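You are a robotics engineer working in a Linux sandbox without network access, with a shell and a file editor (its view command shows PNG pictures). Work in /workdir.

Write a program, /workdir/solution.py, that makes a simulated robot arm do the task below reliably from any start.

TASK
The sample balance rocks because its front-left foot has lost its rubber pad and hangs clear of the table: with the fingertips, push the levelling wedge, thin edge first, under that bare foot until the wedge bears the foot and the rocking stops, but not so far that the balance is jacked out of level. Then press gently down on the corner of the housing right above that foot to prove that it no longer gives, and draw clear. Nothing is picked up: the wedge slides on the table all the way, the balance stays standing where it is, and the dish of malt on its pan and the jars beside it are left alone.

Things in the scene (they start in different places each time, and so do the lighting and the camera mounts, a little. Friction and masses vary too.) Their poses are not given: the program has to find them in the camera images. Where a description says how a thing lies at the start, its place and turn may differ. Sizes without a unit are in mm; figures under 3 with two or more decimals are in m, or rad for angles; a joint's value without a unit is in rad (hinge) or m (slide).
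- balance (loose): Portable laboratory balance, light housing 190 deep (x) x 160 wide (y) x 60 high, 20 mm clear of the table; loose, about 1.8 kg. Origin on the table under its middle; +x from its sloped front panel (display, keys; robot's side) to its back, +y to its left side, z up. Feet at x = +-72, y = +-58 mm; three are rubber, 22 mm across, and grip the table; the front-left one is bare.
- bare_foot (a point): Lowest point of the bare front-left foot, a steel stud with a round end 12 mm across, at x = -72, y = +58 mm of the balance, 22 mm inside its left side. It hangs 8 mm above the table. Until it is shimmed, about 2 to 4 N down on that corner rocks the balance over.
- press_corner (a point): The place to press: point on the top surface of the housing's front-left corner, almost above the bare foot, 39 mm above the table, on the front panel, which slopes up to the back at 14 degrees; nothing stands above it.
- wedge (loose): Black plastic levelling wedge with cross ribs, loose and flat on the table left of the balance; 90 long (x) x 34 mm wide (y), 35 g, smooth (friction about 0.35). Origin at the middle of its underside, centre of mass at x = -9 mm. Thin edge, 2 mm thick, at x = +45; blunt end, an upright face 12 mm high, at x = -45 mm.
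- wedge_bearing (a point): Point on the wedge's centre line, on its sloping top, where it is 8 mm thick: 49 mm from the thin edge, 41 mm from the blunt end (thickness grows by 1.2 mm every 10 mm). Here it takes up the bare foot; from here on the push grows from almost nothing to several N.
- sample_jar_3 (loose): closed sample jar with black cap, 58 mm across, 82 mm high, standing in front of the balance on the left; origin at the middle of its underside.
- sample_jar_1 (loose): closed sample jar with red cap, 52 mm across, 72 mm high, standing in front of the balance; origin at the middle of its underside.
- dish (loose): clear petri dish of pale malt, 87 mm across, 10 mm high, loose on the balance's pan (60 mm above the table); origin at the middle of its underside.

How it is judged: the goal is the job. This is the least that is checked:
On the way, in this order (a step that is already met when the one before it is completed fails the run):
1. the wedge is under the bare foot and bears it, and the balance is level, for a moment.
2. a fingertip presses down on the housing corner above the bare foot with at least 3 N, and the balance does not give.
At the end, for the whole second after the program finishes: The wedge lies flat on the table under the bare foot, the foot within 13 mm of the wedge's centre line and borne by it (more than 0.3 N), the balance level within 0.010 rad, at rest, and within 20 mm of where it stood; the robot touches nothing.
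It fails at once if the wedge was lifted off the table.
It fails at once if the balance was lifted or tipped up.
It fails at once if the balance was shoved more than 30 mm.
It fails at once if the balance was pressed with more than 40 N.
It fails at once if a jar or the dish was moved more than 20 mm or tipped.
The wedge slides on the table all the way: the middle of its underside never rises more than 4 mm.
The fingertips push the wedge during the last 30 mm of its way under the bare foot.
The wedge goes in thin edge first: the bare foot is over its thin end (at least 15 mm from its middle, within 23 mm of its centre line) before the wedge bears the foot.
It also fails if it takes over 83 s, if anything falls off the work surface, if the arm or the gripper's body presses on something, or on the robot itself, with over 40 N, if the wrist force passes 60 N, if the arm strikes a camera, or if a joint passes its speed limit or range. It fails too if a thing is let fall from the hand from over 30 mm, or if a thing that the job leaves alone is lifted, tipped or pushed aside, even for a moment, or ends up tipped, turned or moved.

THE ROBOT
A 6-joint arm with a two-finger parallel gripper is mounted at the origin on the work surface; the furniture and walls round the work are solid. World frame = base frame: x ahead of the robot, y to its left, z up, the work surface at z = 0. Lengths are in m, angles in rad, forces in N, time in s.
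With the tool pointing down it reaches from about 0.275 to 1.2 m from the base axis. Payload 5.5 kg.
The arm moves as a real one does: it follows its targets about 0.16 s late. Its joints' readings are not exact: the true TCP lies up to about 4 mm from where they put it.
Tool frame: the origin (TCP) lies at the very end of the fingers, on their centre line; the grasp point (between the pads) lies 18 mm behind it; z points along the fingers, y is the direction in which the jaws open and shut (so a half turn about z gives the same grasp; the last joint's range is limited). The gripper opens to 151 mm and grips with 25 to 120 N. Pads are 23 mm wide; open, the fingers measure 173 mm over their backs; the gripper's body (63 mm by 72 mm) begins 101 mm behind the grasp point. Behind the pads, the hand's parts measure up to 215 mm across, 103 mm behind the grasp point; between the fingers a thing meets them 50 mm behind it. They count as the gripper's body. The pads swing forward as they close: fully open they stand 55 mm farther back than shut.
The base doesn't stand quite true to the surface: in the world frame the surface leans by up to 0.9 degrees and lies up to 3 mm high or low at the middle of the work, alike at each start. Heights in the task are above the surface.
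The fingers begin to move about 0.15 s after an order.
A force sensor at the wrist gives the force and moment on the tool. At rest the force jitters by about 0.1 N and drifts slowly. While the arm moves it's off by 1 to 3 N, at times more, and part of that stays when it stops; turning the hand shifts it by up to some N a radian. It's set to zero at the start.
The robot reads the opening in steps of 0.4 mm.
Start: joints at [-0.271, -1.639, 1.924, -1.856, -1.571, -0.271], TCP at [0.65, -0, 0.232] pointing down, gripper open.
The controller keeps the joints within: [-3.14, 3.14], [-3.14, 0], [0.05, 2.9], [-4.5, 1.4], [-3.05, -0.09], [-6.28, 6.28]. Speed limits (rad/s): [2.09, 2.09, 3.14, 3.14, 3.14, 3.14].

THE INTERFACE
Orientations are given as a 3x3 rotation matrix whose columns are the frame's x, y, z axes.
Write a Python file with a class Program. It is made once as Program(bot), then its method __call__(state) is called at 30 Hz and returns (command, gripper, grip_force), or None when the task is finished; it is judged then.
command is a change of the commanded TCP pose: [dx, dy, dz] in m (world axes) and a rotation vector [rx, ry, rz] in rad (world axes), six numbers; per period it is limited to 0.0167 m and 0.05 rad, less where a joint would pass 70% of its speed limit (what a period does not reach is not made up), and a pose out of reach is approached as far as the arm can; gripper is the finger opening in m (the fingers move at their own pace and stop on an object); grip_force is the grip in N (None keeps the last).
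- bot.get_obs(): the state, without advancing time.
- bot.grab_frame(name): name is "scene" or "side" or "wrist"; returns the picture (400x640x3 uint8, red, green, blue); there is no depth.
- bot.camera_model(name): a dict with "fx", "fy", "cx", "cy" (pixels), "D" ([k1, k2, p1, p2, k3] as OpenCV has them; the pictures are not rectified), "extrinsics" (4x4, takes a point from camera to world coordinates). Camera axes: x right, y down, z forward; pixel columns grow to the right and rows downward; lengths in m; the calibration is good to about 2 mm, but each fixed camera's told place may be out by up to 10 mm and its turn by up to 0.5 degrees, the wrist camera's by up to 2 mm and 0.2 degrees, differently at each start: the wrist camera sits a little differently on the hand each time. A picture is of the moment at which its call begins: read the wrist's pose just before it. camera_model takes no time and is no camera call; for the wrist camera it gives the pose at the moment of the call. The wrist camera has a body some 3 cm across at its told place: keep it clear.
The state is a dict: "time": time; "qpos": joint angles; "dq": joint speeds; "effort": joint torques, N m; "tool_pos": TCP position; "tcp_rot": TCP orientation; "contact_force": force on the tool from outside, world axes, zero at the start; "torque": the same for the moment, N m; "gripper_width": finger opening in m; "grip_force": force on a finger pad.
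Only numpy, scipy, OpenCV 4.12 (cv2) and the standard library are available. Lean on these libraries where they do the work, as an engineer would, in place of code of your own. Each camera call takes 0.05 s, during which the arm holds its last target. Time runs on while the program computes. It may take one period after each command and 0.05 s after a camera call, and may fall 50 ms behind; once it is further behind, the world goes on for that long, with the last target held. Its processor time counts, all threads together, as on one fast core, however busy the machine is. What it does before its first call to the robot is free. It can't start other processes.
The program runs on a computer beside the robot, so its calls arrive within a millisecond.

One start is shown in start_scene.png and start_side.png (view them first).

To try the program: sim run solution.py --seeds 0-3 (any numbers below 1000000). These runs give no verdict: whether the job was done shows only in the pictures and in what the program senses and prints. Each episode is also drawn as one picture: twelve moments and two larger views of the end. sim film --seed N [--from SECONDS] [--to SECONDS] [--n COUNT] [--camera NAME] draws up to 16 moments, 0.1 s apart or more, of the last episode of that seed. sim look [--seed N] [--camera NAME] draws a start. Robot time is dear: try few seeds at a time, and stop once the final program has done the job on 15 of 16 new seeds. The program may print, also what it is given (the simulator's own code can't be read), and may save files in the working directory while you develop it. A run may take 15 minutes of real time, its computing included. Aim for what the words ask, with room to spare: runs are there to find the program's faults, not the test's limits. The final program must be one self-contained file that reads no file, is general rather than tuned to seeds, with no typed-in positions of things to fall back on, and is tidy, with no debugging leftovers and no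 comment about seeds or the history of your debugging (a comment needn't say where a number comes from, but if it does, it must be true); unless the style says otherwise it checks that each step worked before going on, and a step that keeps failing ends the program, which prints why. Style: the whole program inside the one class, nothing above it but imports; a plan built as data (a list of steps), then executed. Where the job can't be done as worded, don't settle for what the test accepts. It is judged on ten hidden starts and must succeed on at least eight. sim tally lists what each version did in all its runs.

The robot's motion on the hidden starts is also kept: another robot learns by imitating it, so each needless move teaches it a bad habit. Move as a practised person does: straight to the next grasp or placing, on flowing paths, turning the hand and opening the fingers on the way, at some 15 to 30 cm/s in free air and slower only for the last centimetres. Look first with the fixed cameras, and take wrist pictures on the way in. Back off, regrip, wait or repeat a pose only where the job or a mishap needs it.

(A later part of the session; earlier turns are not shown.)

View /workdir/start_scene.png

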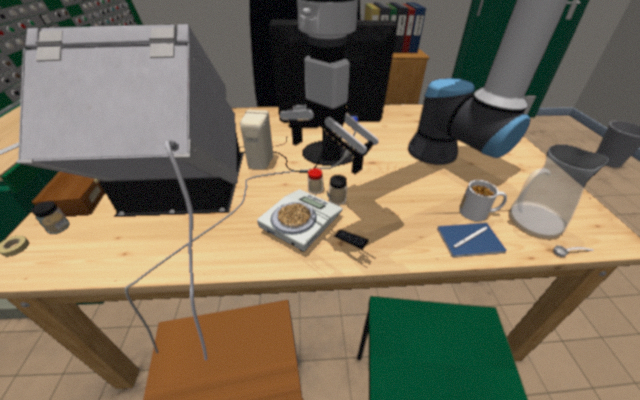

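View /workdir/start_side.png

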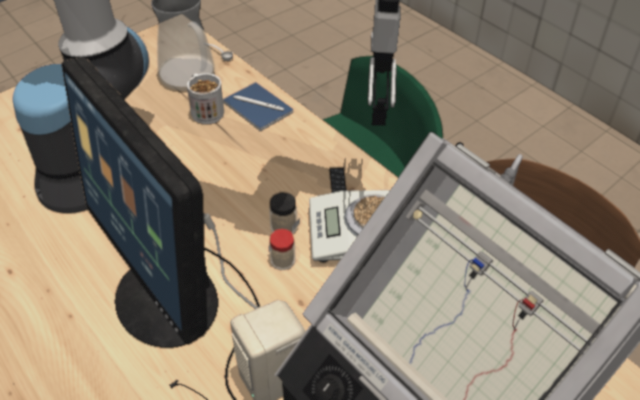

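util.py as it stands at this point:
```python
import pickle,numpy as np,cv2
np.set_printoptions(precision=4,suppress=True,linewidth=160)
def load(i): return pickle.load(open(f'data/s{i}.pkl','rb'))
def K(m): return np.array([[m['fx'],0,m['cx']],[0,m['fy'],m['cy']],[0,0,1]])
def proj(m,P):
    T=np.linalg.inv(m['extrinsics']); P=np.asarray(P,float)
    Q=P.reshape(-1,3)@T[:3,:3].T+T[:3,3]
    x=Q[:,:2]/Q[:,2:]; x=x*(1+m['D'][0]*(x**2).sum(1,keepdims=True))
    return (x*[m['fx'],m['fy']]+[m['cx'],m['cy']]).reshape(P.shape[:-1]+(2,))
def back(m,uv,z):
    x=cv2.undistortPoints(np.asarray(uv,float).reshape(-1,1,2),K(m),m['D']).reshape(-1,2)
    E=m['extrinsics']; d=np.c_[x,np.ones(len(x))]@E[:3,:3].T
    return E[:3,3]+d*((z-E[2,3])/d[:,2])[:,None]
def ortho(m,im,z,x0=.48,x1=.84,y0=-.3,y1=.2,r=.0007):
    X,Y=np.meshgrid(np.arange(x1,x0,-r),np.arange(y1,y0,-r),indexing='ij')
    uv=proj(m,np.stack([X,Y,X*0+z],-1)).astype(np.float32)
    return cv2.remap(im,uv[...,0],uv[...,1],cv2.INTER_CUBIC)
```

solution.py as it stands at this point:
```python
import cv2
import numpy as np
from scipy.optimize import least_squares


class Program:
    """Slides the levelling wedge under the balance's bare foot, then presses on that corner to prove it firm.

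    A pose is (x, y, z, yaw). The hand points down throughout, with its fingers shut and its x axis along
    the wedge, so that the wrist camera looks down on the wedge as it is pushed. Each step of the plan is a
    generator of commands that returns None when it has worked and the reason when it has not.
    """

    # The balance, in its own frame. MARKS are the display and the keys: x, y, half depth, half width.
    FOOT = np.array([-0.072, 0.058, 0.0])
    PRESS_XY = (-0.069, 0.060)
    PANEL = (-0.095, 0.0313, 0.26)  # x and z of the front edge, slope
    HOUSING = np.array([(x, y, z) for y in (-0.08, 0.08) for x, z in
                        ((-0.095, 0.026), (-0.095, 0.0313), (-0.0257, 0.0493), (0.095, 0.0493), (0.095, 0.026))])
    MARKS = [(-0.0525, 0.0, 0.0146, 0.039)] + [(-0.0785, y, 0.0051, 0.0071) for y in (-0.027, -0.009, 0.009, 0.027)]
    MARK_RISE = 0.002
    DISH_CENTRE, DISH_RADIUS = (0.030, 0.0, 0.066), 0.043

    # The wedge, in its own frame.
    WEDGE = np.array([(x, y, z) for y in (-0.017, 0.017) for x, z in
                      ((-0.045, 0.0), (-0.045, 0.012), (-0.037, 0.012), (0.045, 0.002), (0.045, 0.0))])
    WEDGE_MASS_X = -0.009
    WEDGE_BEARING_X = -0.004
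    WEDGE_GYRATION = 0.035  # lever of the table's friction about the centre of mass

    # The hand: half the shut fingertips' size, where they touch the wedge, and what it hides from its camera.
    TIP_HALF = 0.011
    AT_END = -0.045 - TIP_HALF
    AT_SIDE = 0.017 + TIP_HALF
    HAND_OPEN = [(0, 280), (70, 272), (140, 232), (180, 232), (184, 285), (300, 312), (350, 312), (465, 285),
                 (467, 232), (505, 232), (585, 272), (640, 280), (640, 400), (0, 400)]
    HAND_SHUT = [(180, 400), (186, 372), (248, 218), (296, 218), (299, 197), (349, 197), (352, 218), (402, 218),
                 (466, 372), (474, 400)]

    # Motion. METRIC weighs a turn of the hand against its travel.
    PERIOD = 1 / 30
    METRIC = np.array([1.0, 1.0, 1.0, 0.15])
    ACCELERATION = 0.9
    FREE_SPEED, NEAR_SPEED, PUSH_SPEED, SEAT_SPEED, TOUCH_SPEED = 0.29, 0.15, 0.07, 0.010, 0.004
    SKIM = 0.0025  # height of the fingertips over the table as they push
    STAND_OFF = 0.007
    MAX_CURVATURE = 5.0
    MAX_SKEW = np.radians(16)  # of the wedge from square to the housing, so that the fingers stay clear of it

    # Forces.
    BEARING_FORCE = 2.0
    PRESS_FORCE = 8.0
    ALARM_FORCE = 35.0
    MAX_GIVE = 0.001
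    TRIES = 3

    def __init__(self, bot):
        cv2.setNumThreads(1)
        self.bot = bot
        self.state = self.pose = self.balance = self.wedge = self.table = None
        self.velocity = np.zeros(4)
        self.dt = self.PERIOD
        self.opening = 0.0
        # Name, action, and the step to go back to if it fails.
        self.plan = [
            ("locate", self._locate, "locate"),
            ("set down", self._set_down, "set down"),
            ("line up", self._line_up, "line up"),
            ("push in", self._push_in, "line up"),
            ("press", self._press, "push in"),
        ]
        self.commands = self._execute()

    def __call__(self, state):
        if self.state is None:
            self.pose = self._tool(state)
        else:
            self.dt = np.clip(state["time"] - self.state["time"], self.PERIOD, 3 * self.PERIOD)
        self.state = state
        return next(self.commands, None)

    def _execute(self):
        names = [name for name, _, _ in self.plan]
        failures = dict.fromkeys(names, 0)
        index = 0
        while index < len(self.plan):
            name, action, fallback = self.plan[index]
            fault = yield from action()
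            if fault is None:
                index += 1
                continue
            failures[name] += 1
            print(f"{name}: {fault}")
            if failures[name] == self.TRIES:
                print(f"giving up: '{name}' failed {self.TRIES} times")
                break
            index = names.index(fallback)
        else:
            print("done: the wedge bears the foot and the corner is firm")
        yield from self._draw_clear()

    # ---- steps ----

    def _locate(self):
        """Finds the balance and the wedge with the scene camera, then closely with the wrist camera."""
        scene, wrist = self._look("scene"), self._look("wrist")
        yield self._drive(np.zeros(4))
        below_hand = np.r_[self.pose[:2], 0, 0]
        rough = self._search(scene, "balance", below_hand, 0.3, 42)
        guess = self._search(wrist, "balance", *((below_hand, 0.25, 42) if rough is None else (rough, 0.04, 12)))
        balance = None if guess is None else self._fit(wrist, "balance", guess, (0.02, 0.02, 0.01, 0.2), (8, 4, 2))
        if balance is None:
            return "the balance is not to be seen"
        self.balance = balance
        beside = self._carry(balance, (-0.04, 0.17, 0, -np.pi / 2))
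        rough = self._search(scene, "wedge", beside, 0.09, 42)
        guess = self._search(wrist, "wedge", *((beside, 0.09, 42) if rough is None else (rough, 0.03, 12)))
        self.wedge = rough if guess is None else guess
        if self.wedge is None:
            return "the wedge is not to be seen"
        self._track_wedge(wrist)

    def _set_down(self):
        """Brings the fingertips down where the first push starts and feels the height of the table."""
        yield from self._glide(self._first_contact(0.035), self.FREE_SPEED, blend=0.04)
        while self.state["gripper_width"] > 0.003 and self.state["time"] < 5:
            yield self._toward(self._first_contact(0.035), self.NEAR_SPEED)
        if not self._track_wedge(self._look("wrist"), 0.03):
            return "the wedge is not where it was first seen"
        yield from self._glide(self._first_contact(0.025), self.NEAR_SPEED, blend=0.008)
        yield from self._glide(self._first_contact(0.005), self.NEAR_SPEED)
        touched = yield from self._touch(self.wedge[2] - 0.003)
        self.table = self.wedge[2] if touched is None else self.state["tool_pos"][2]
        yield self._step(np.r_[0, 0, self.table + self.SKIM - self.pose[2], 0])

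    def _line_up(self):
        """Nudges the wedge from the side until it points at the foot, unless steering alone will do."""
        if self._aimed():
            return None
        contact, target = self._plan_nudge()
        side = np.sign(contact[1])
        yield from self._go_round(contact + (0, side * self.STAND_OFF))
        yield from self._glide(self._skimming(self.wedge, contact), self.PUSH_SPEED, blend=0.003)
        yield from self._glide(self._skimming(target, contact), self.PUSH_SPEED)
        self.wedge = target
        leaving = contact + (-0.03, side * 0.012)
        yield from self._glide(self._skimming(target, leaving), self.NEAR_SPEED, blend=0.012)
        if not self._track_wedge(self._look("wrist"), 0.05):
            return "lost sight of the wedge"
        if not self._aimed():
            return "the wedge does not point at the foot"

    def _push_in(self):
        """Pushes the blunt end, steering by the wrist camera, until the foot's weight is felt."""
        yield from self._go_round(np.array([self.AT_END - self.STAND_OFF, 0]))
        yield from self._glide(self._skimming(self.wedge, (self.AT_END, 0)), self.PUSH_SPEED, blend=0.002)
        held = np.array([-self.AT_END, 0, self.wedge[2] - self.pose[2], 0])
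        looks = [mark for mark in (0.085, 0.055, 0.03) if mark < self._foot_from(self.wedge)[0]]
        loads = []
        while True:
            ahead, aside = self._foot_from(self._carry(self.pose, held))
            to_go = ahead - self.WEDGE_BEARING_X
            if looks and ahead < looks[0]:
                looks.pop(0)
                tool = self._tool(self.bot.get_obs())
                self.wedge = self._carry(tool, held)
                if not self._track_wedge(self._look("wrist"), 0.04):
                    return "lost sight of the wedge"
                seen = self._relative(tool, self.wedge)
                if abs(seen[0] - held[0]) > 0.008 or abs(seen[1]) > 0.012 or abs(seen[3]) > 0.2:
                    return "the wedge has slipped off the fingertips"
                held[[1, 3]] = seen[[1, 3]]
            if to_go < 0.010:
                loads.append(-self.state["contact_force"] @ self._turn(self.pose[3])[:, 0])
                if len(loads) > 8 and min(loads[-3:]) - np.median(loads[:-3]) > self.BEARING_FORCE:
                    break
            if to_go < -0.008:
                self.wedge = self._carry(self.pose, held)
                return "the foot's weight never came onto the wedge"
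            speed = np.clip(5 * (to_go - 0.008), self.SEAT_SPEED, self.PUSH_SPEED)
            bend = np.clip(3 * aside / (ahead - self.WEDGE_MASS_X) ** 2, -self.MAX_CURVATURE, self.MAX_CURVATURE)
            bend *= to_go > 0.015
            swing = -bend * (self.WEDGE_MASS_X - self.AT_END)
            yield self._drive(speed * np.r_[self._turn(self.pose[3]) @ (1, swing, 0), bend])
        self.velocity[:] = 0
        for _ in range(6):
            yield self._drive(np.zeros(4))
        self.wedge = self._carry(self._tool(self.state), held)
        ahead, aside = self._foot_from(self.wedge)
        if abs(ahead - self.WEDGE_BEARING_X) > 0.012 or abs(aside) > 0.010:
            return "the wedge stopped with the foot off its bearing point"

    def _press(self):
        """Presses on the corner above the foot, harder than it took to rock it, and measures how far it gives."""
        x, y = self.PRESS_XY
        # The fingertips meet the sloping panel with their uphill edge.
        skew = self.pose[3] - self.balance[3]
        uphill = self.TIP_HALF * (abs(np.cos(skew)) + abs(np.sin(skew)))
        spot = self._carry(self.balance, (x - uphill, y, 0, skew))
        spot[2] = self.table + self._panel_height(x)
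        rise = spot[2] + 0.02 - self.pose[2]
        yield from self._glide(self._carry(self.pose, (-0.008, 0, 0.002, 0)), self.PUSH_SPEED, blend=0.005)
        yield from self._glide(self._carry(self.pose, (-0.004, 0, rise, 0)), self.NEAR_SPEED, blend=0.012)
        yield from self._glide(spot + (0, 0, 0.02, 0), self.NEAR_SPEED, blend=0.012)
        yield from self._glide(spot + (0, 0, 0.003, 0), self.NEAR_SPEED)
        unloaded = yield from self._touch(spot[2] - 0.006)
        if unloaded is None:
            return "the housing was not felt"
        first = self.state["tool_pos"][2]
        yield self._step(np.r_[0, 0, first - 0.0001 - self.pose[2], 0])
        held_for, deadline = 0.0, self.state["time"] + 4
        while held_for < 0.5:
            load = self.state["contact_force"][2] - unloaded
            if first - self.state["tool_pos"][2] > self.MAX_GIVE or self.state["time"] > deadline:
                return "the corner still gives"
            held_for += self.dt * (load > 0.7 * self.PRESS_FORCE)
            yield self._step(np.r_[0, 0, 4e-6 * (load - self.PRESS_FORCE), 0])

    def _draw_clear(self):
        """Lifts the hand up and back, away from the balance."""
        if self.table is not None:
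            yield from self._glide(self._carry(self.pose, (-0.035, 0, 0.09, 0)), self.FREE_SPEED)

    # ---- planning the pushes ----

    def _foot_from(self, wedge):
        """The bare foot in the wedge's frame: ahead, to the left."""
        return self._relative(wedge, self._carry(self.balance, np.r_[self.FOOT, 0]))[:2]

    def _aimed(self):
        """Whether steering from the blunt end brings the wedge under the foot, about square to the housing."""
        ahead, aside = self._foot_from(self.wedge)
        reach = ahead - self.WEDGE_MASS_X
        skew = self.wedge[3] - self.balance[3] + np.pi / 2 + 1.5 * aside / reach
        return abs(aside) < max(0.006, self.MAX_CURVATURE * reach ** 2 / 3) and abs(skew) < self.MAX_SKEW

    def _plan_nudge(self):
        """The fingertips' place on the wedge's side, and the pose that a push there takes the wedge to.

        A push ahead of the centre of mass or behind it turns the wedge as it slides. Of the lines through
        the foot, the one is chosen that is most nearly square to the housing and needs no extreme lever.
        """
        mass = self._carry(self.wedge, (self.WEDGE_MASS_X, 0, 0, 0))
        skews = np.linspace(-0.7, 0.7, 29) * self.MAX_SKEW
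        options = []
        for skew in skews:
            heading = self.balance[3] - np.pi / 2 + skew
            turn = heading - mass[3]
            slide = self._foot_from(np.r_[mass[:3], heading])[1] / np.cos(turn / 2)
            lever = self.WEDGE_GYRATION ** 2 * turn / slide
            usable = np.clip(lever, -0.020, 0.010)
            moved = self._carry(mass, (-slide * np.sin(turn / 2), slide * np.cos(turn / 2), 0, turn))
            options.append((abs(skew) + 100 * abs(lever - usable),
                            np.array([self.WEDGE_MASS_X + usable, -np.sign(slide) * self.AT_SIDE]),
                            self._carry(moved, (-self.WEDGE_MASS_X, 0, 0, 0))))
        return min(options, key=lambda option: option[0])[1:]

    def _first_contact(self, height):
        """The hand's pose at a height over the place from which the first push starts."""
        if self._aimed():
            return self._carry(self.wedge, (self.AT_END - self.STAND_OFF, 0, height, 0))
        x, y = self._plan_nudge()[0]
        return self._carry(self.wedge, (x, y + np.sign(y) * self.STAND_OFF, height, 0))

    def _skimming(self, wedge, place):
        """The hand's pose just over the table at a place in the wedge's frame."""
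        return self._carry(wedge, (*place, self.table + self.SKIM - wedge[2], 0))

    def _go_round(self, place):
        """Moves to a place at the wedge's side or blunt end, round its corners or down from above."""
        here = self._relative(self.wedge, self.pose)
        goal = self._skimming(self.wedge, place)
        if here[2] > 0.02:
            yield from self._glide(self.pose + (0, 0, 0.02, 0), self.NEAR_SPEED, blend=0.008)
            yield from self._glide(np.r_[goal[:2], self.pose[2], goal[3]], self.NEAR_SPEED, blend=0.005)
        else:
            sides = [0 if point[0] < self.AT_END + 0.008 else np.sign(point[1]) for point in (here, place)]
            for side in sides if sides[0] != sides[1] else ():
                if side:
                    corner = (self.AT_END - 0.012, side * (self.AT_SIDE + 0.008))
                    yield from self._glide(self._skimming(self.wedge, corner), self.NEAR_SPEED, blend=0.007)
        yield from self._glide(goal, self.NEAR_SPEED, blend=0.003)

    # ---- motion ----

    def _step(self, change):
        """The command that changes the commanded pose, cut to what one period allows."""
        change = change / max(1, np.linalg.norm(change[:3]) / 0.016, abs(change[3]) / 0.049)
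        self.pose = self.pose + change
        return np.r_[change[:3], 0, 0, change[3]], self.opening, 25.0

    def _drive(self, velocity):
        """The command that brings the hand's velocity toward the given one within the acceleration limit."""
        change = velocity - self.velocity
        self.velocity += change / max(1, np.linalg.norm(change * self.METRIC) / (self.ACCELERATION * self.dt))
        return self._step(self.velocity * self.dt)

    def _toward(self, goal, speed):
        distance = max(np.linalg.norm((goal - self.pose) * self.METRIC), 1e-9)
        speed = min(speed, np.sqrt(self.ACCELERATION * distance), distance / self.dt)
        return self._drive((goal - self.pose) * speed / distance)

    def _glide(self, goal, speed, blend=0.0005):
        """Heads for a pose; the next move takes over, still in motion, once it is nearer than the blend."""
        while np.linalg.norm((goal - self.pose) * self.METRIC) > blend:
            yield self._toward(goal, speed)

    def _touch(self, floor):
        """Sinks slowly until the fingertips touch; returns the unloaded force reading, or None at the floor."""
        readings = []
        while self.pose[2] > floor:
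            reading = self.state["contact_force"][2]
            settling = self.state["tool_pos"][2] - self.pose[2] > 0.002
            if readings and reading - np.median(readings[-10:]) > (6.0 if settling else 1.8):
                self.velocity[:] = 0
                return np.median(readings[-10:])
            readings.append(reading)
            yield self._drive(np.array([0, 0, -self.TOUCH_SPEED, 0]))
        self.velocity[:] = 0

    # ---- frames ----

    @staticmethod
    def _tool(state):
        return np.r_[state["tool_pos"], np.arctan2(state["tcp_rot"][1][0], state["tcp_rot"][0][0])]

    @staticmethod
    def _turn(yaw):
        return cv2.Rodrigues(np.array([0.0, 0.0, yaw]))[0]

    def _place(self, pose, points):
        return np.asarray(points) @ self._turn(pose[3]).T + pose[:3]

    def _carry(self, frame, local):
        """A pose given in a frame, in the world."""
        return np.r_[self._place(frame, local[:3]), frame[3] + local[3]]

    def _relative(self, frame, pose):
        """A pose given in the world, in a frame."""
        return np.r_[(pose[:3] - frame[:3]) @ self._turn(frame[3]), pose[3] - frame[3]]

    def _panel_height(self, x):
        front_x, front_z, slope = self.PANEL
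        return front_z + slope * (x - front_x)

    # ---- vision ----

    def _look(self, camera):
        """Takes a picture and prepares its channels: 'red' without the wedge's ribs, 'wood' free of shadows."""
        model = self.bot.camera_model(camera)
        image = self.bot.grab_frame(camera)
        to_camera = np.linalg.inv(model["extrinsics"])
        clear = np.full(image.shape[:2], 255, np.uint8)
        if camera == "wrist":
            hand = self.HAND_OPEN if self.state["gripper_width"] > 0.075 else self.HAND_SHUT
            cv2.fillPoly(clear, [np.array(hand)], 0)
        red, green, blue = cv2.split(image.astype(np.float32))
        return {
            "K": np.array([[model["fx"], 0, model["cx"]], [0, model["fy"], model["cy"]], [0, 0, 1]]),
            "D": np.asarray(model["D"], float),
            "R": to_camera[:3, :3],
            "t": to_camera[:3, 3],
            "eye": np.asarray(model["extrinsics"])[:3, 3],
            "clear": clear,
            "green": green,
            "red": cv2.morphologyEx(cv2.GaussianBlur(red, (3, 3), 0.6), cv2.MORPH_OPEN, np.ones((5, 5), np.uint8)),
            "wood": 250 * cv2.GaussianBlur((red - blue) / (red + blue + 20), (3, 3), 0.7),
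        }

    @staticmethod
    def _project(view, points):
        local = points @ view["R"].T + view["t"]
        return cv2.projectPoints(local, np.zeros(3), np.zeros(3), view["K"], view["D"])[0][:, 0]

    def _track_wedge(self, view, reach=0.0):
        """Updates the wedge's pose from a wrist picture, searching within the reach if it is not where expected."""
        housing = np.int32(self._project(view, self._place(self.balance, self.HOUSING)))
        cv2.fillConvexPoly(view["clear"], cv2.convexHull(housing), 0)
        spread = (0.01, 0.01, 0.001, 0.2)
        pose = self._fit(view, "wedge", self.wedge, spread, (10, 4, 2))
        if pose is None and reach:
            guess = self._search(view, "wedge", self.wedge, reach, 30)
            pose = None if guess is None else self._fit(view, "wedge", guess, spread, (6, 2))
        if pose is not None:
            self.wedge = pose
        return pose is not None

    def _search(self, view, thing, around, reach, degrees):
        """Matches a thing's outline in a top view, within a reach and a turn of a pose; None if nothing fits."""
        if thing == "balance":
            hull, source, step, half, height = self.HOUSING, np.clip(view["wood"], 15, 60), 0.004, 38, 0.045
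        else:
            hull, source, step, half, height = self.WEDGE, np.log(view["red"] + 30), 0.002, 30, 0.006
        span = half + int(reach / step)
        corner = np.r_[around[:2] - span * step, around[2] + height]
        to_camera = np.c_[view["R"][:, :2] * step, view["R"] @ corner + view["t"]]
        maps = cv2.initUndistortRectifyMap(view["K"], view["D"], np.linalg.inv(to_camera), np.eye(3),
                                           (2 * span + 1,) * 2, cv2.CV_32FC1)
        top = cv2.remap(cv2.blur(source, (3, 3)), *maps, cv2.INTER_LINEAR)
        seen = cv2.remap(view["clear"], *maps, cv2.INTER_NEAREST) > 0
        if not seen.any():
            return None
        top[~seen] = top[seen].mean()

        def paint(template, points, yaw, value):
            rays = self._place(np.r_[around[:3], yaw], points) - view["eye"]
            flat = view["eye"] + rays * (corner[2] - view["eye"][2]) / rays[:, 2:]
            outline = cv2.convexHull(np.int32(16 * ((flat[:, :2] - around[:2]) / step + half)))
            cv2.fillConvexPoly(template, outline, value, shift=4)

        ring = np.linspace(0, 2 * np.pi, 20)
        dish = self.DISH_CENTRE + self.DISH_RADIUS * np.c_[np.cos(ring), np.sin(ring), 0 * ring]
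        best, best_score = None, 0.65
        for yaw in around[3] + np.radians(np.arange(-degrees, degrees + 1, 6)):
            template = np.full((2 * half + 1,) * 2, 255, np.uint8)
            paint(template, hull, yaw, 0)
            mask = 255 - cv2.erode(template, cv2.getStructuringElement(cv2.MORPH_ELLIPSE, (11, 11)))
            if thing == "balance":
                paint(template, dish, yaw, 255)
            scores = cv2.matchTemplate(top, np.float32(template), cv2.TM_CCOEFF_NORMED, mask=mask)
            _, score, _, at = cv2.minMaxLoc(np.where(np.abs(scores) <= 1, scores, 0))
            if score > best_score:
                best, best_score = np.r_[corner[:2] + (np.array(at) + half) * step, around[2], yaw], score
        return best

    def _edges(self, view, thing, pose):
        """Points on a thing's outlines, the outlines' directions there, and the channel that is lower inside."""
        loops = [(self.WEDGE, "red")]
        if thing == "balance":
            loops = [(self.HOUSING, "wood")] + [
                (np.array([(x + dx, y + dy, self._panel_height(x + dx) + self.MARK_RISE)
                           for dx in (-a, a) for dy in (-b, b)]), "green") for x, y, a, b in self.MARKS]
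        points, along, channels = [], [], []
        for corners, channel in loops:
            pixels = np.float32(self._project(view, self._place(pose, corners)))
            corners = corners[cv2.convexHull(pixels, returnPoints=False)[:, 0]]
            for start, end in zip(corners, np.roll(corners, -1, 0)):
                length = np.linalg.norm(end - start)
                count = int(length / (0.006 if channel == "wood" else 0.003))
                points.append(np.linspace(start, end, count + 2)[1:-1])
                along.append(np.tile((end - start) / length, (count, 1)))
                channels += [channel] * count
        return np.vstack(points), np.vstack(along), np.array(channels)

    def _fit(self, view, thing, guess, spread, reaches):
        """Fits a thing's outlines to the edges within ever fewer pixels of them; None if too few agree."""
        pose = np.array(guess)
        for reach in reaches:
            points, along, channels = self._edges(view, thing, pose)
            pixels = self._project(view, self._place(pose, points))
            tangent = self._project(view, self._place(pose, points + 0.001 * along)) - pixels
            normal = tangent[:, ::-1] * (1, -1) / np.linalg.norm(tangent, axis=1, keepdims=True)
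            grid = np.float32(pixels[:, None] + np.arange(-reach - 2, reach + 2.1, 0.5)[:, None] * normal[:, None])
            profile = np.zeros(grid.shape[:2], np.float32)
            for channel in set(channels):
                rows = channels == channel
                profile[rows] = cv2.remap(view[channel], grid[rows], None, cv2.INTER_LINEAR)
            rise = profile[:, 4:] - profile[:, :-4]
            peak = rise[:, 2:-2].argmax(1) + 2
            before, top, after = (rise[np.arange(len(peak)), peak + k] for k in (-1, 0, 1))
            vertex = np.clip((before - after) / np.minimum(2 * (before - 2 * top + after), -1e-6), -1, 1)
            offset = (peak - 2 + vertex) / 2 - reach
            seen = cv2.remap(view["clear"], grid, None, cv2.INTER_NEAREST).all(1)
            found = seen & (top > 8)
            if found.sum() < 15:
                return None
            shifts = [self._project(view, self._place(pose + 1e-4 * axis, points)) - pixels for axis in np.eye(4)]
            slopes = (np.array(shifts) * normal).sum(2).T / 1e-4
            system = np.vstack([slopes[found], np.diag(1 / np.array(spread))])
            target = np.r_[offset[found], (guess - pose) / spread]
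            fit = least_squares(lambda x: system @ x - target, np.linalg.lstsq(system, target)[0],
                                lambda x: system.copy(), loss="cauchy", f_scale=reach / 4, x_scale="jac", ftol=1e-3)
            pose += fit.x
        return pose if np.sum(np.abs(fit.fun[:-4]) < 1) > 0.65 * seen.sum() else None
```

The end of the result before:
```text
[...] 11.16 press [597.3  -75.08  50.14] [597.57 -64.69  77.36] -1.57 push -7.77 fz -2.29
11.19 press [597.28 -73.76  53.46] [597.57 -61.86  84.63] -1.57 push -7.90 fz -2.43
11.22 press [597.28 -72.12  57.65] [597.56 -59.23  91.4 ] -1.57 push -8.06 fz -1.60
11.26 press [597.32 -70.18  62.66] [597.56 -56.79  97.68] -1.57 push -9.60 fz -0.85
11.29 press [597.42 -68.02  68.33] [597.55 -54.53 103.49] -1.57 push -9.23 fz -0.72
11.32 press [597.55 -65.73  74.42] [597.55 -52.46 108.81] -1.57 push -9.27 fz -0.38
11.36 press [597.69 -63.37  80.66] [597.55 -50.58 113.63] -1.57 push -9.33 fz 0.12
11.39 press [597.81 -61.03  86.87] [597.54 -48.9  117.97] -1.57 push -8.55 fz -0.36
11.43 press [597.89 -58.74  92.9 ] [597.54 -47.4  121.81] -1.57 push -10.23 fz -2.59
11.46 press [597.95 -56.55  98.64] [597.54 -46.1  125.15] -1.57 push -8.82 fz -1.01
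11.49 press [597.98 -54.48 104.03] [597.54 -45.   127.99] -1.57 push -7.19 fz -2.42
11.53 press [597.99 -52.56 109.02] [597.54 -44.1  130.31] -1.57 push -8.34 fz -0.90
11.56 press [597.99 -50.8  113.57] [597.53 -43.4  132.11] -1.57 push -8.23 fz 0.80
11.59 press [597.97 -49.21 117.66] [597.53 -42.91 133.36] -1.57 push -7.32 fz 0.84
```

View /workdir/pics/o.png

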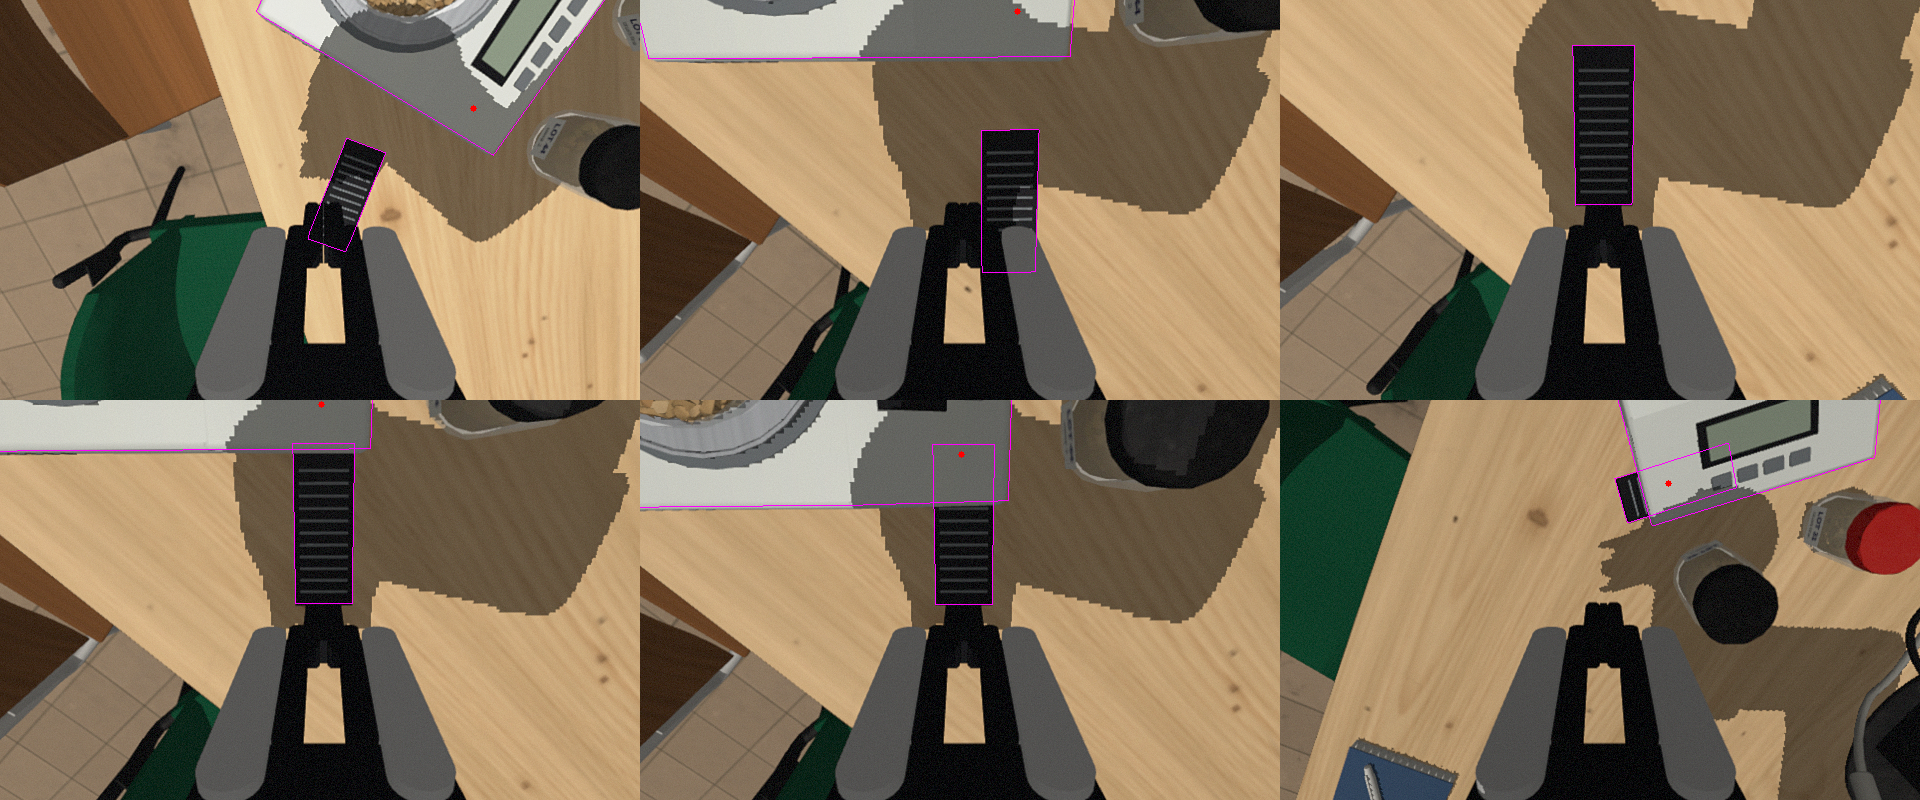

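```bash
cd /workdir; python3 - <<'E'
from util import *
from solution import Program
P=Program(None); m=load(0)['wrist'][0]
ims,res=pickle.load(open('data/res.pkl','rb'))
o=[]
X,Y=np.meshgrid(np.arange(-.08,-.22,-.001),np.arange(.12,-.06,-.001),indexing='ij')
for im,(b,w) in zip(ims,res):
    if b[0]<.635: continue
    uv=proj(m,P._place(np.r_[b[:2],.003,b[3]],np.stack([X,Y,X*0+.082],-1))).astype(np.float32)
    t=cv2.remap(im,uv,None,cv2.INTER_LINEAR)
    cv2.rectangle(t,(60-23,0),(60+23,35),(255,0,255),1); cv2.rectangle(t,(60-12,0),(60+12,20),(0,255,255),1); o.append(t)
cv2.imwrite('pics/o.png',cv2.resize(np.vstack([np.hstack(o[k:k+6]) for k in range(0,24,6)]),None,fx=1.5,fy=1.5)[...,::-1])
d=load(0)
cv2.imwrite('pics/z.png',cv2.resize(np.vstack([d['scene'][1],d['side'][1]]),None,fx=2,fy=2)[...,::-1])
E
```

View /workdir/pics/o.png

View /workdir/pics/z.png

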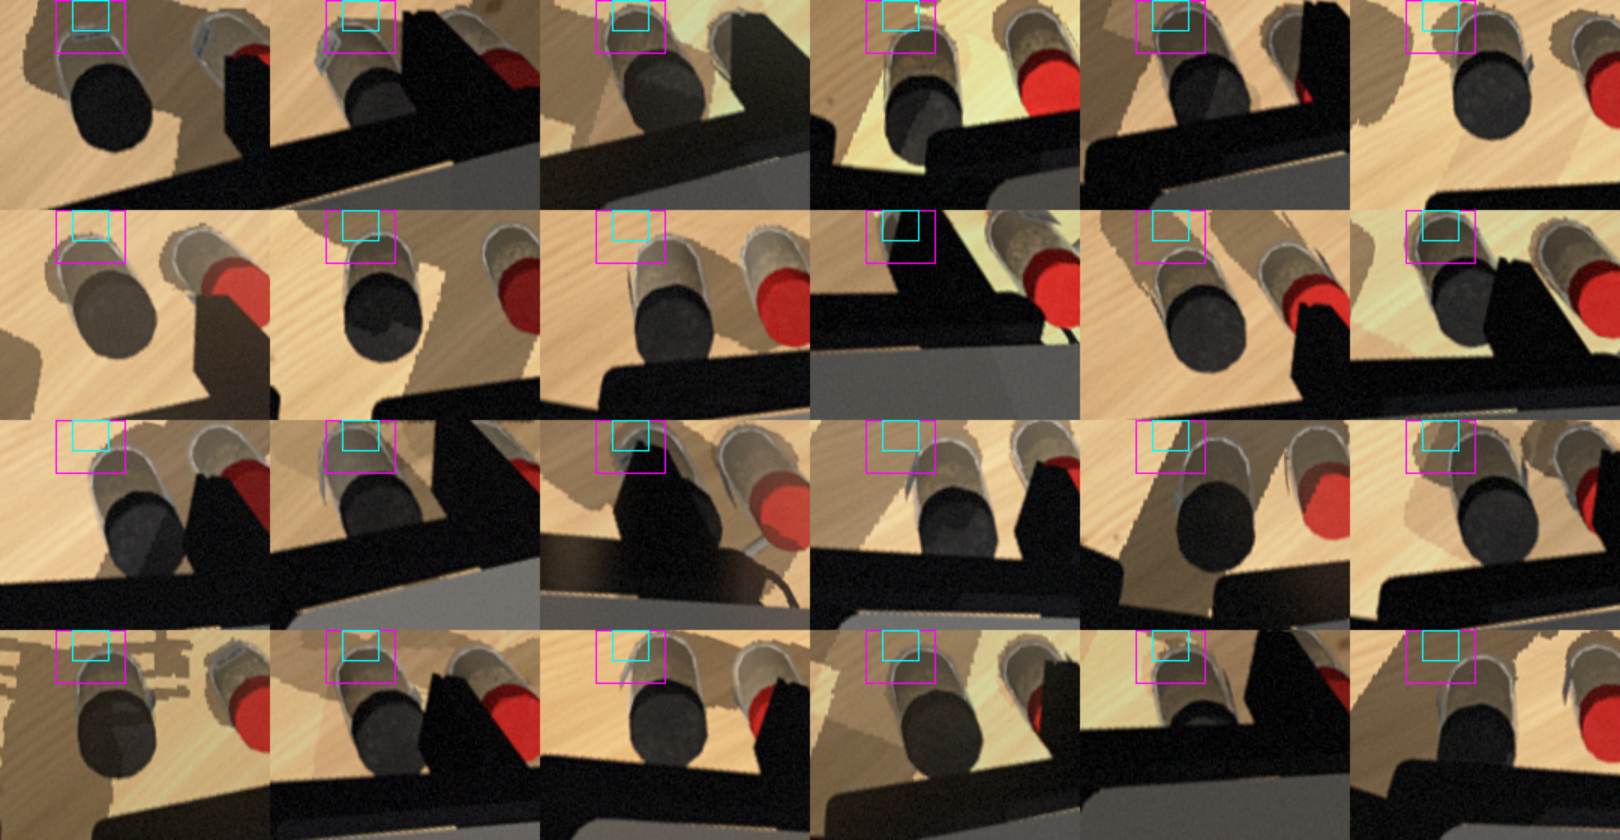

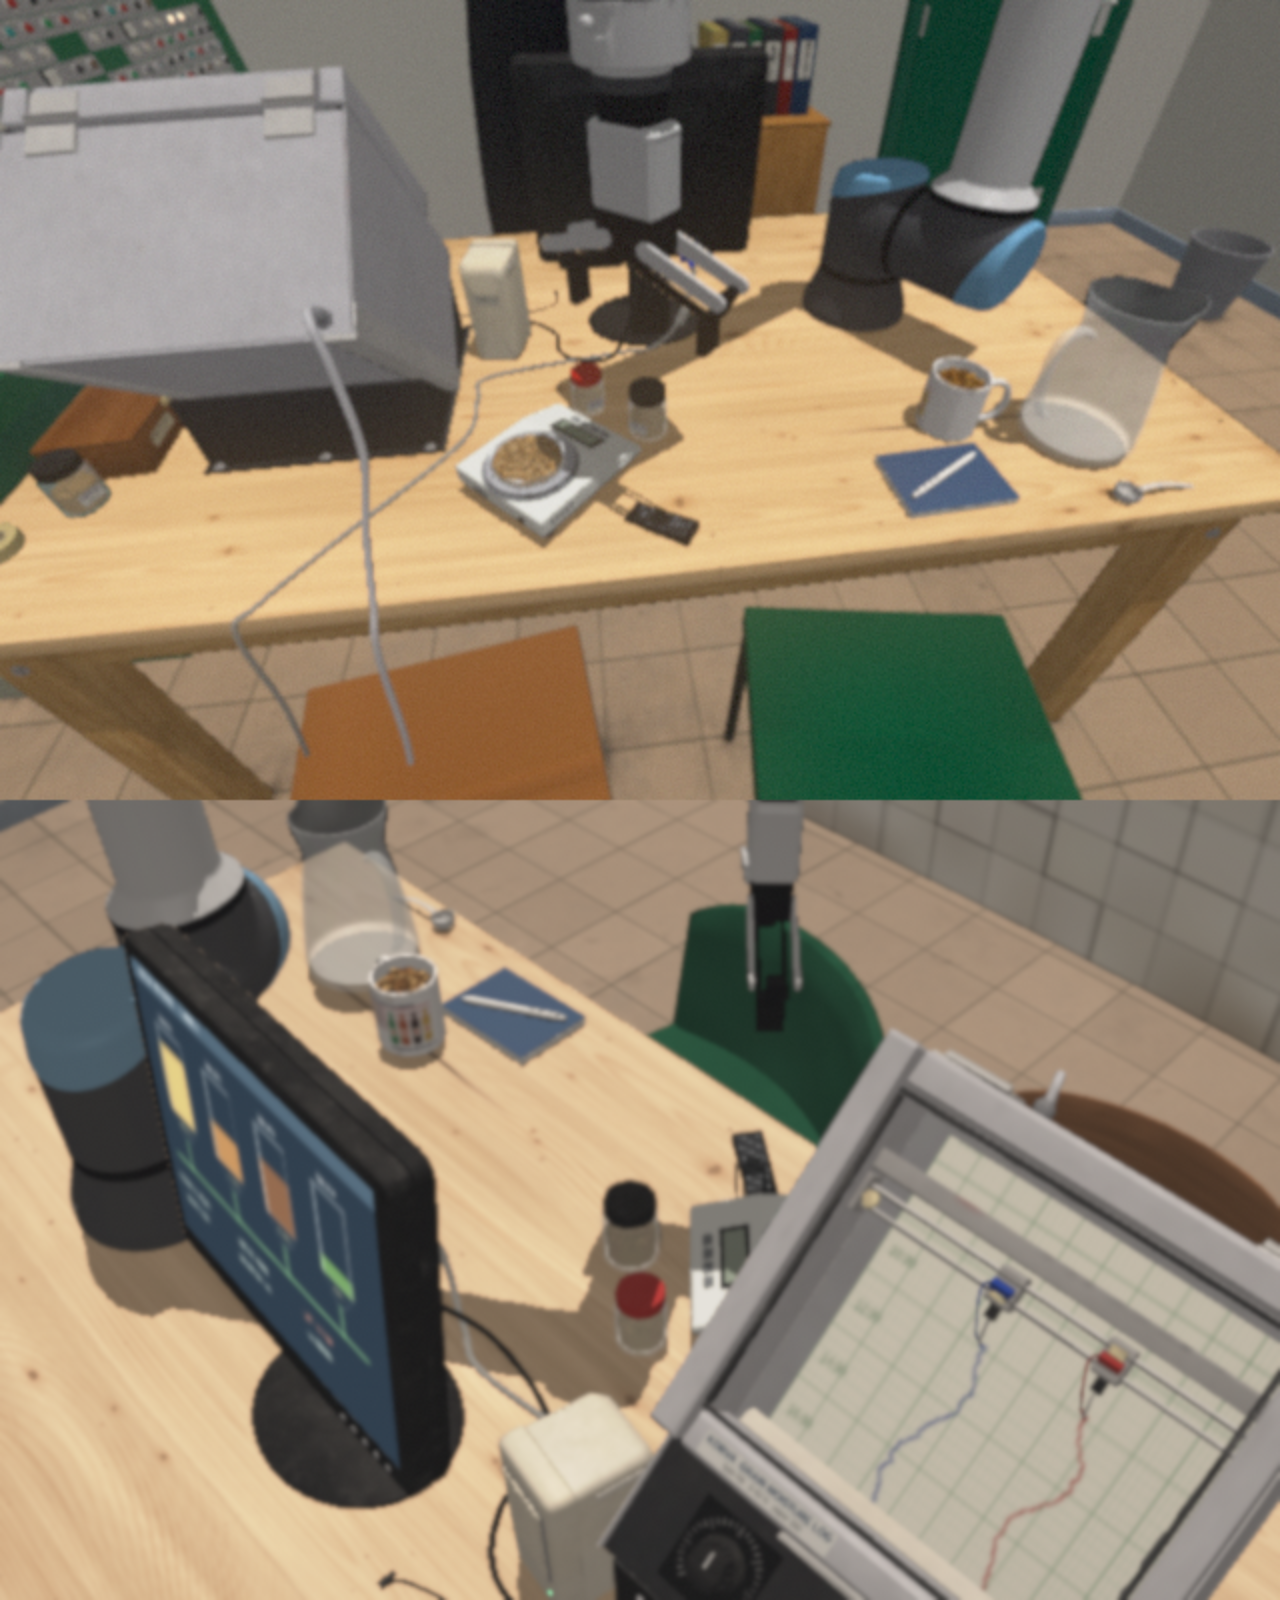

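```bash
cd /workdir; python3 - <<'E'
from util import *
d=load(0)
for a,b in (((343,68),(897,233)),((428,210),(655,615)),((355,335),(1070,290))):
    A=np.zeros((3,3));B=np.zeros(3)
    for c,u in (('scene',a),('side',b)):
        m=d[c][0];e=m['extrinsics'][:3,3];r=back(m,np.array(u)/2,0)[0]-e;r/=np.linalg.norm(r);M=np.eye(3)-np.outer(r,r);A+=M;B+=M@e
    print(np.linalg.solve(A,B))
E
python3 - <<'E'
s=open('/workdir/solution.py').read()
def rep(a,b):
    global s
    assert s.count(a)==1,a
    s=s.replace(a,b)
rep("        self.opening = 0.0\n","")
rep("self.opening, 25.0","0.0, 25.0")
rep("fault = yield from action()","fault = yield from self._guarded(action())")
rep('''    # ---- steps ----
''','''    def _guarded(self, commands):
        """Runs a step, and breaks it off if the hand meets a force that no step needs."""
        while np.linalg.norm(self.state["contact_force"]) < self.ALARM_FORCE:
            try:
                yield next(commands)
            except StopIteration as end:
                return end.value
        self.velocity[:] = 0
        return "the hand ran into something"

    # ---- steps ----
''')
rep("ALARM_FORCE = 35.0","ALARM_FORCE = 30.0")
a=s.index('        below_hand = np.r_'); b=s.index('    def _set_down')
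s=s[:a]+'''        _, balance = self._find(scene, wrist, "balance", np.r_[self.pose[:2], 0, 0], 0.3)
        if balance is None:
            return "the balance is not to be seen"
        self.balance = balance
        # The open fingers may hide the wedge from the wrist camera; it is looked at again on the way in.
        rough, wedge = self._find(scene, wrist, "wedge", self._carry(balance, (-0.04, 0.17, 0, -np.pi / 2)), 0.09)
        self.wedge = rough if wedge is None else wedge
        if self.wedge is None:
            return "the wedge is not to be seen"

'''+s[b:]
rep('''        while self.state["gripper_width"] > 0.003 and self.state["time"] < 5:
''','''        deadline = self.state["time"] + 2
        while self.state["gripper_width"] > 0.003:
            if self.state["time"] > deadline:
                return "the fingers do not shut"
''')
rep('''        contact, target = self._plan_nudge()
''','''        if self._foot_from(self.wedge)[0] < 0.055:
            return "the wedge lies askew too near the housing for the fingers to reach its side"
        contact, target = self._plan_nudge()
''')
rep("reach = ahead - self.WEDGE_MASS_X\n","reach = max(ahead - self.WEDGE_MASS_X, 0.05)\n")
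rep('''        looks = [mark for mark in (0.085, 0.055, 0.03) if mark < self._foot_from(self.wedge)[0]]
''','''        ahead = self._foot_from(self.wedge)[0]
        looks = [mark for mark in (0.075, 0.04) if mark < ahead]
        limit = min(-0.006, ahead - self.WEDGE_BEARING_X - 0.004)
''')
rep("if len(loads) > 8 and min(loads[-3:]) - np.median(loads[:-3]) > self.BEARING_FORCE:\n                    break",
    "if to_go < 0.006 and len(loads) > 8 and min(loads[-3:]) - np.median(loads[:-3]) > self.BEARING_FORCE:\n                break")
rep("            if to_go < 0.010:\n                loads.append","            if to_go < 0.010:\n                loads.append")
rep("                if to_go < 0.006","            if to_go < 0.006")
rep("            if to_go < -0.008:\n                self.wedge = self._carry(self.pose, held)\n","            if to_go < limit:\n                self.wedge = self._carry(self.pose, held)\n")
rep("first - 0.0001 - self.pose[2]","first - 0.0005 - self.pose[2]")
rep("4e-6 * (load","6e-6 * (load")
rep('''    def _track_wedge(self''','''    def _find(self, scene, wrist, thing, around, reach):
        """A thing's rough pose in the scene picture and its close pose in the wrist picture, each None if unseen."""
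        rough = self._search(scene, thing, around, reach, 42)
        regions = [(around, reach, 42)] if rough is None else [(rough, 0.04, 12), (around, reach, 42)]
        for region in regions:
            guess = self._search(wrist, thing, *region)
            close = None if guess is None else self._fit(wrist, thing, guess, (8, 4, 2))
            if close is not None:
                return rough, close
        return rough, None

    def _track_wedge(self''')
rep("def _track_wedge(self, view, reach=0.0):","def _track_wedge(self, view):")
rep("searching within the reach if","searching nearby if")
rep('''        spread = (0.01, 0.01, 0.001, 0.2)
''','')
rep("self.wedge, spread, (10, 4, 2))","self.wedge, (10, 4, 2))")
rep("pose is None and reach:","pose is None:")
rep('self.wedge, reach, 30)','self.wedge, 0.04, 30)')
rep("guess, spread, (6, 2))","guess, (6, 2))")
rep("guess, spread, reaches)","guess, reaches)")
rep("        pose = np.array(guess)\n","        spread = np.array([0.01, 0.01, 0.01 if thing == \"balance\" else 0.001, 0.2])  # of the guess\n        pose = np.array(guess)\n")
rep("1 / np.array(spread)","1 / spread")
for r in ("0.03","0.05","0.04"): rep('self._look("wrist"), %s)'%r,'self._look("wrist"))')
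open('/workdir/solution.py','w').write(s)
d=open('/workdir/devtail.txt').read().replace("b0,(.01,.01,.005,.1),","b0,")
open('/workdir/devtail.txt','w').write(d)
E
cat solution.py devtail.txt > dev.py; sim run dev.py --seeds 1-4
```

```text
[ 0.7008 -0.3405  0.4906]
[ 0.5545 -0.4734  0.2655]
[ 0.8643 -0.1809  0.3106]
seed 1: ran (14.83 s, 0.18 s of it while the program computed)
  peaks (forces smoothed over 0.04 s; joint_speed as a share of its limit): {'wrist_N': 8.81, 'joint_speed': 0.46}
  printed:
     0.13 locate   foot [ 97.8 -19.6] skew -3.5 wz 3.8 bz 4.0 tz 232.0
          track True [-0.2  3.3  0. ] -0.2
     2.73 set down foot [ 98.1 -22.5] skew -3.7 wz 3.8 bz 4.0 tz 6.4
          track True [-0.1  3.   1.7] 1.0
     3.57 line up  foot [97.5 -4.6] skew 1.0 wz 5.6 bz 4.0 tz 8.9
          track True [ 0.3 -0.8  0.2] 0.1
          track True [ 0.4  0.1 -0. ] 0.1
     7.48 push in  foot [-7.7  0.1] skew -1.8 wz 5.5 bz 4.0 tz 8.9
    10.08 press    foot [-7.7  0.1] skew -1.8 wz 5.5 bz 4.0 tz 44.6
    done: the wedge bears the foot and the corner is firm
    end time 10.78
          track True [-1.4 -0.9 -0. ] 2.1
    INSPECT balance moved [1.8 0.3 1.9 0.8] foot [-6.4  2.9]
    data/r_13624403.pkl
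seed 2: ran (15.43 s, 0.18 s of it while the program computed)
  peaks (forces smoothed over 0.04 s; joint_speed as a share of its limit): {'wrist_N': 9.03, 'joint_speed': 0.46}
  printed:
     0.13 locate   foot [111.3  -5.1] skew -17.9 wz 3.2 bz 3.2 tz 232.0
          track True [-3.7  0.5 -0. ] -0.3
     2.93 set down foot [115.   -5.1] skew -18.2 wz 3.2 bz 3.2 tz 5.4
          track True [-1.4  1.  -0.2] 0.4
     4.27 line up  foot [115.6  -1.8] skew 0.4 wz 3.0 bz 3.2 tz 7.9
          track True [-0.3 -1.  -0.2] -0.1
          track True [-2.7  0.  -0.2] -0.0
     8.02 push in  foot [-4.1 -0. ] skew 0.0 wz 2.9 bz 3.2 tz 7.9
    10.72 press    foot [-4.1 -0. ] skew 0.0 wz 2.9 bz 3.2 tz 43.4
    done: the wedge bears the foot and the corner is firm
    end time 11.42
          track True [ 1.3 -1.5 -0.1] 0.5
    INSPECT balance moved [0.9 1.8 1.2 1.6] foot [-7.   2.4]
    data/r_13625635.pkl
seed 3: ran (13.59 s, 0.16 s of it while the program computed)
  peaks (forces smoothed over 0.04 s; joint_speed as a share of its limit): {'wrist_N': 10.28, 'joint_speed': 0.47}
  printed:
     0.13 locate   foot [98.2  6.8] skew -13.4 wz 3.6 bz 3.5 tz 232.0
          track True [-0.4  1.6  0.2] -0.1
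     3.01 set down foot [98.6  5.3] skew -13.5 wz 3.7 bz 3.5 tz 5.1
     3.01 line up  foot [98.6  5.3] skew -13.5 wz 3.7 bz 3.5 tz 5.1
          track True [ 1.2  0.4 -0.1] 0.0
          track True [2.5 0.  0.2] 0.1
     6.01 push in  foot [-5.   0.1] skew -9.7 wz 3.7 bz 3.5 tz 7.6
     8.74 press    foot [-5.   0.1] skew -9.7 wz 3.7 bz 3.5 tz 43.2
    done: the wedge bears the foot and the corner is firm
    end time 9.44
          track True [ 1.2 -0.3  0. ] 0.3
    INSPECT balance moved [ 1.2  0.6  1.2 -0.3] foot [-7.   1.6]
    data/r_13622817.pkl
seed 4: ran (14.43 s, 0.18 s of it while the program computed)
  peaks (forces smoothed over 0.04 s; joint_speed as a share of its limit): {'wrist_N': 14.76, 'joint_speed': 0.47}
  printed:
     0.13 locate   foot [102.2 -16.6] skew -13.1 wz 1.0 bz 0.9 tz 232.0
          track True [-1.1  0.7  0. ] 0.0
     2.37 set down foot [103.2 -17.5] skew -13.0 wz 1.1 bz 0.9 tz 5.6
          track True [-0.2  1.5  0.8] 0.3
     3.57 line up  foot [101.4  -2. ] skew 0.3 wz 1.9 bz 0.9 tz 8.2
          track True [ 1.4 -1.2  0.2] 0.1
          track True [0.2 0.  0.1] 0.0
     7.15 push in  foot [-4.4  0.1] skew 0.1 wz 1.9 bz 0.9 tz 8.1
     9.72 press    foot [-4.4  0.1] skew 0.1 wz 1.9 bz 0.9 tz 44.1
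    done: the wedge bears the foot and the corner is firm
    end time 10.42
          track True [ 0.8 -0.4 -0.1] 0.0
    INSPECT balance moved [ 1.4  1.4  2.2 -0.4] foot [-6.6  1.8]
    data/r_13624399.pkl
seed 1 drawn, picture: /workdir/pics/film_15_1.png
seed 2 drawn, picture: /workdir/pics/film_15_2.png
seed 3 drawn, picture: /workdir/pics/film_15_3.png
seed 4 drawn, picture: /workdir/pics/film_15_4.png
4 run
```

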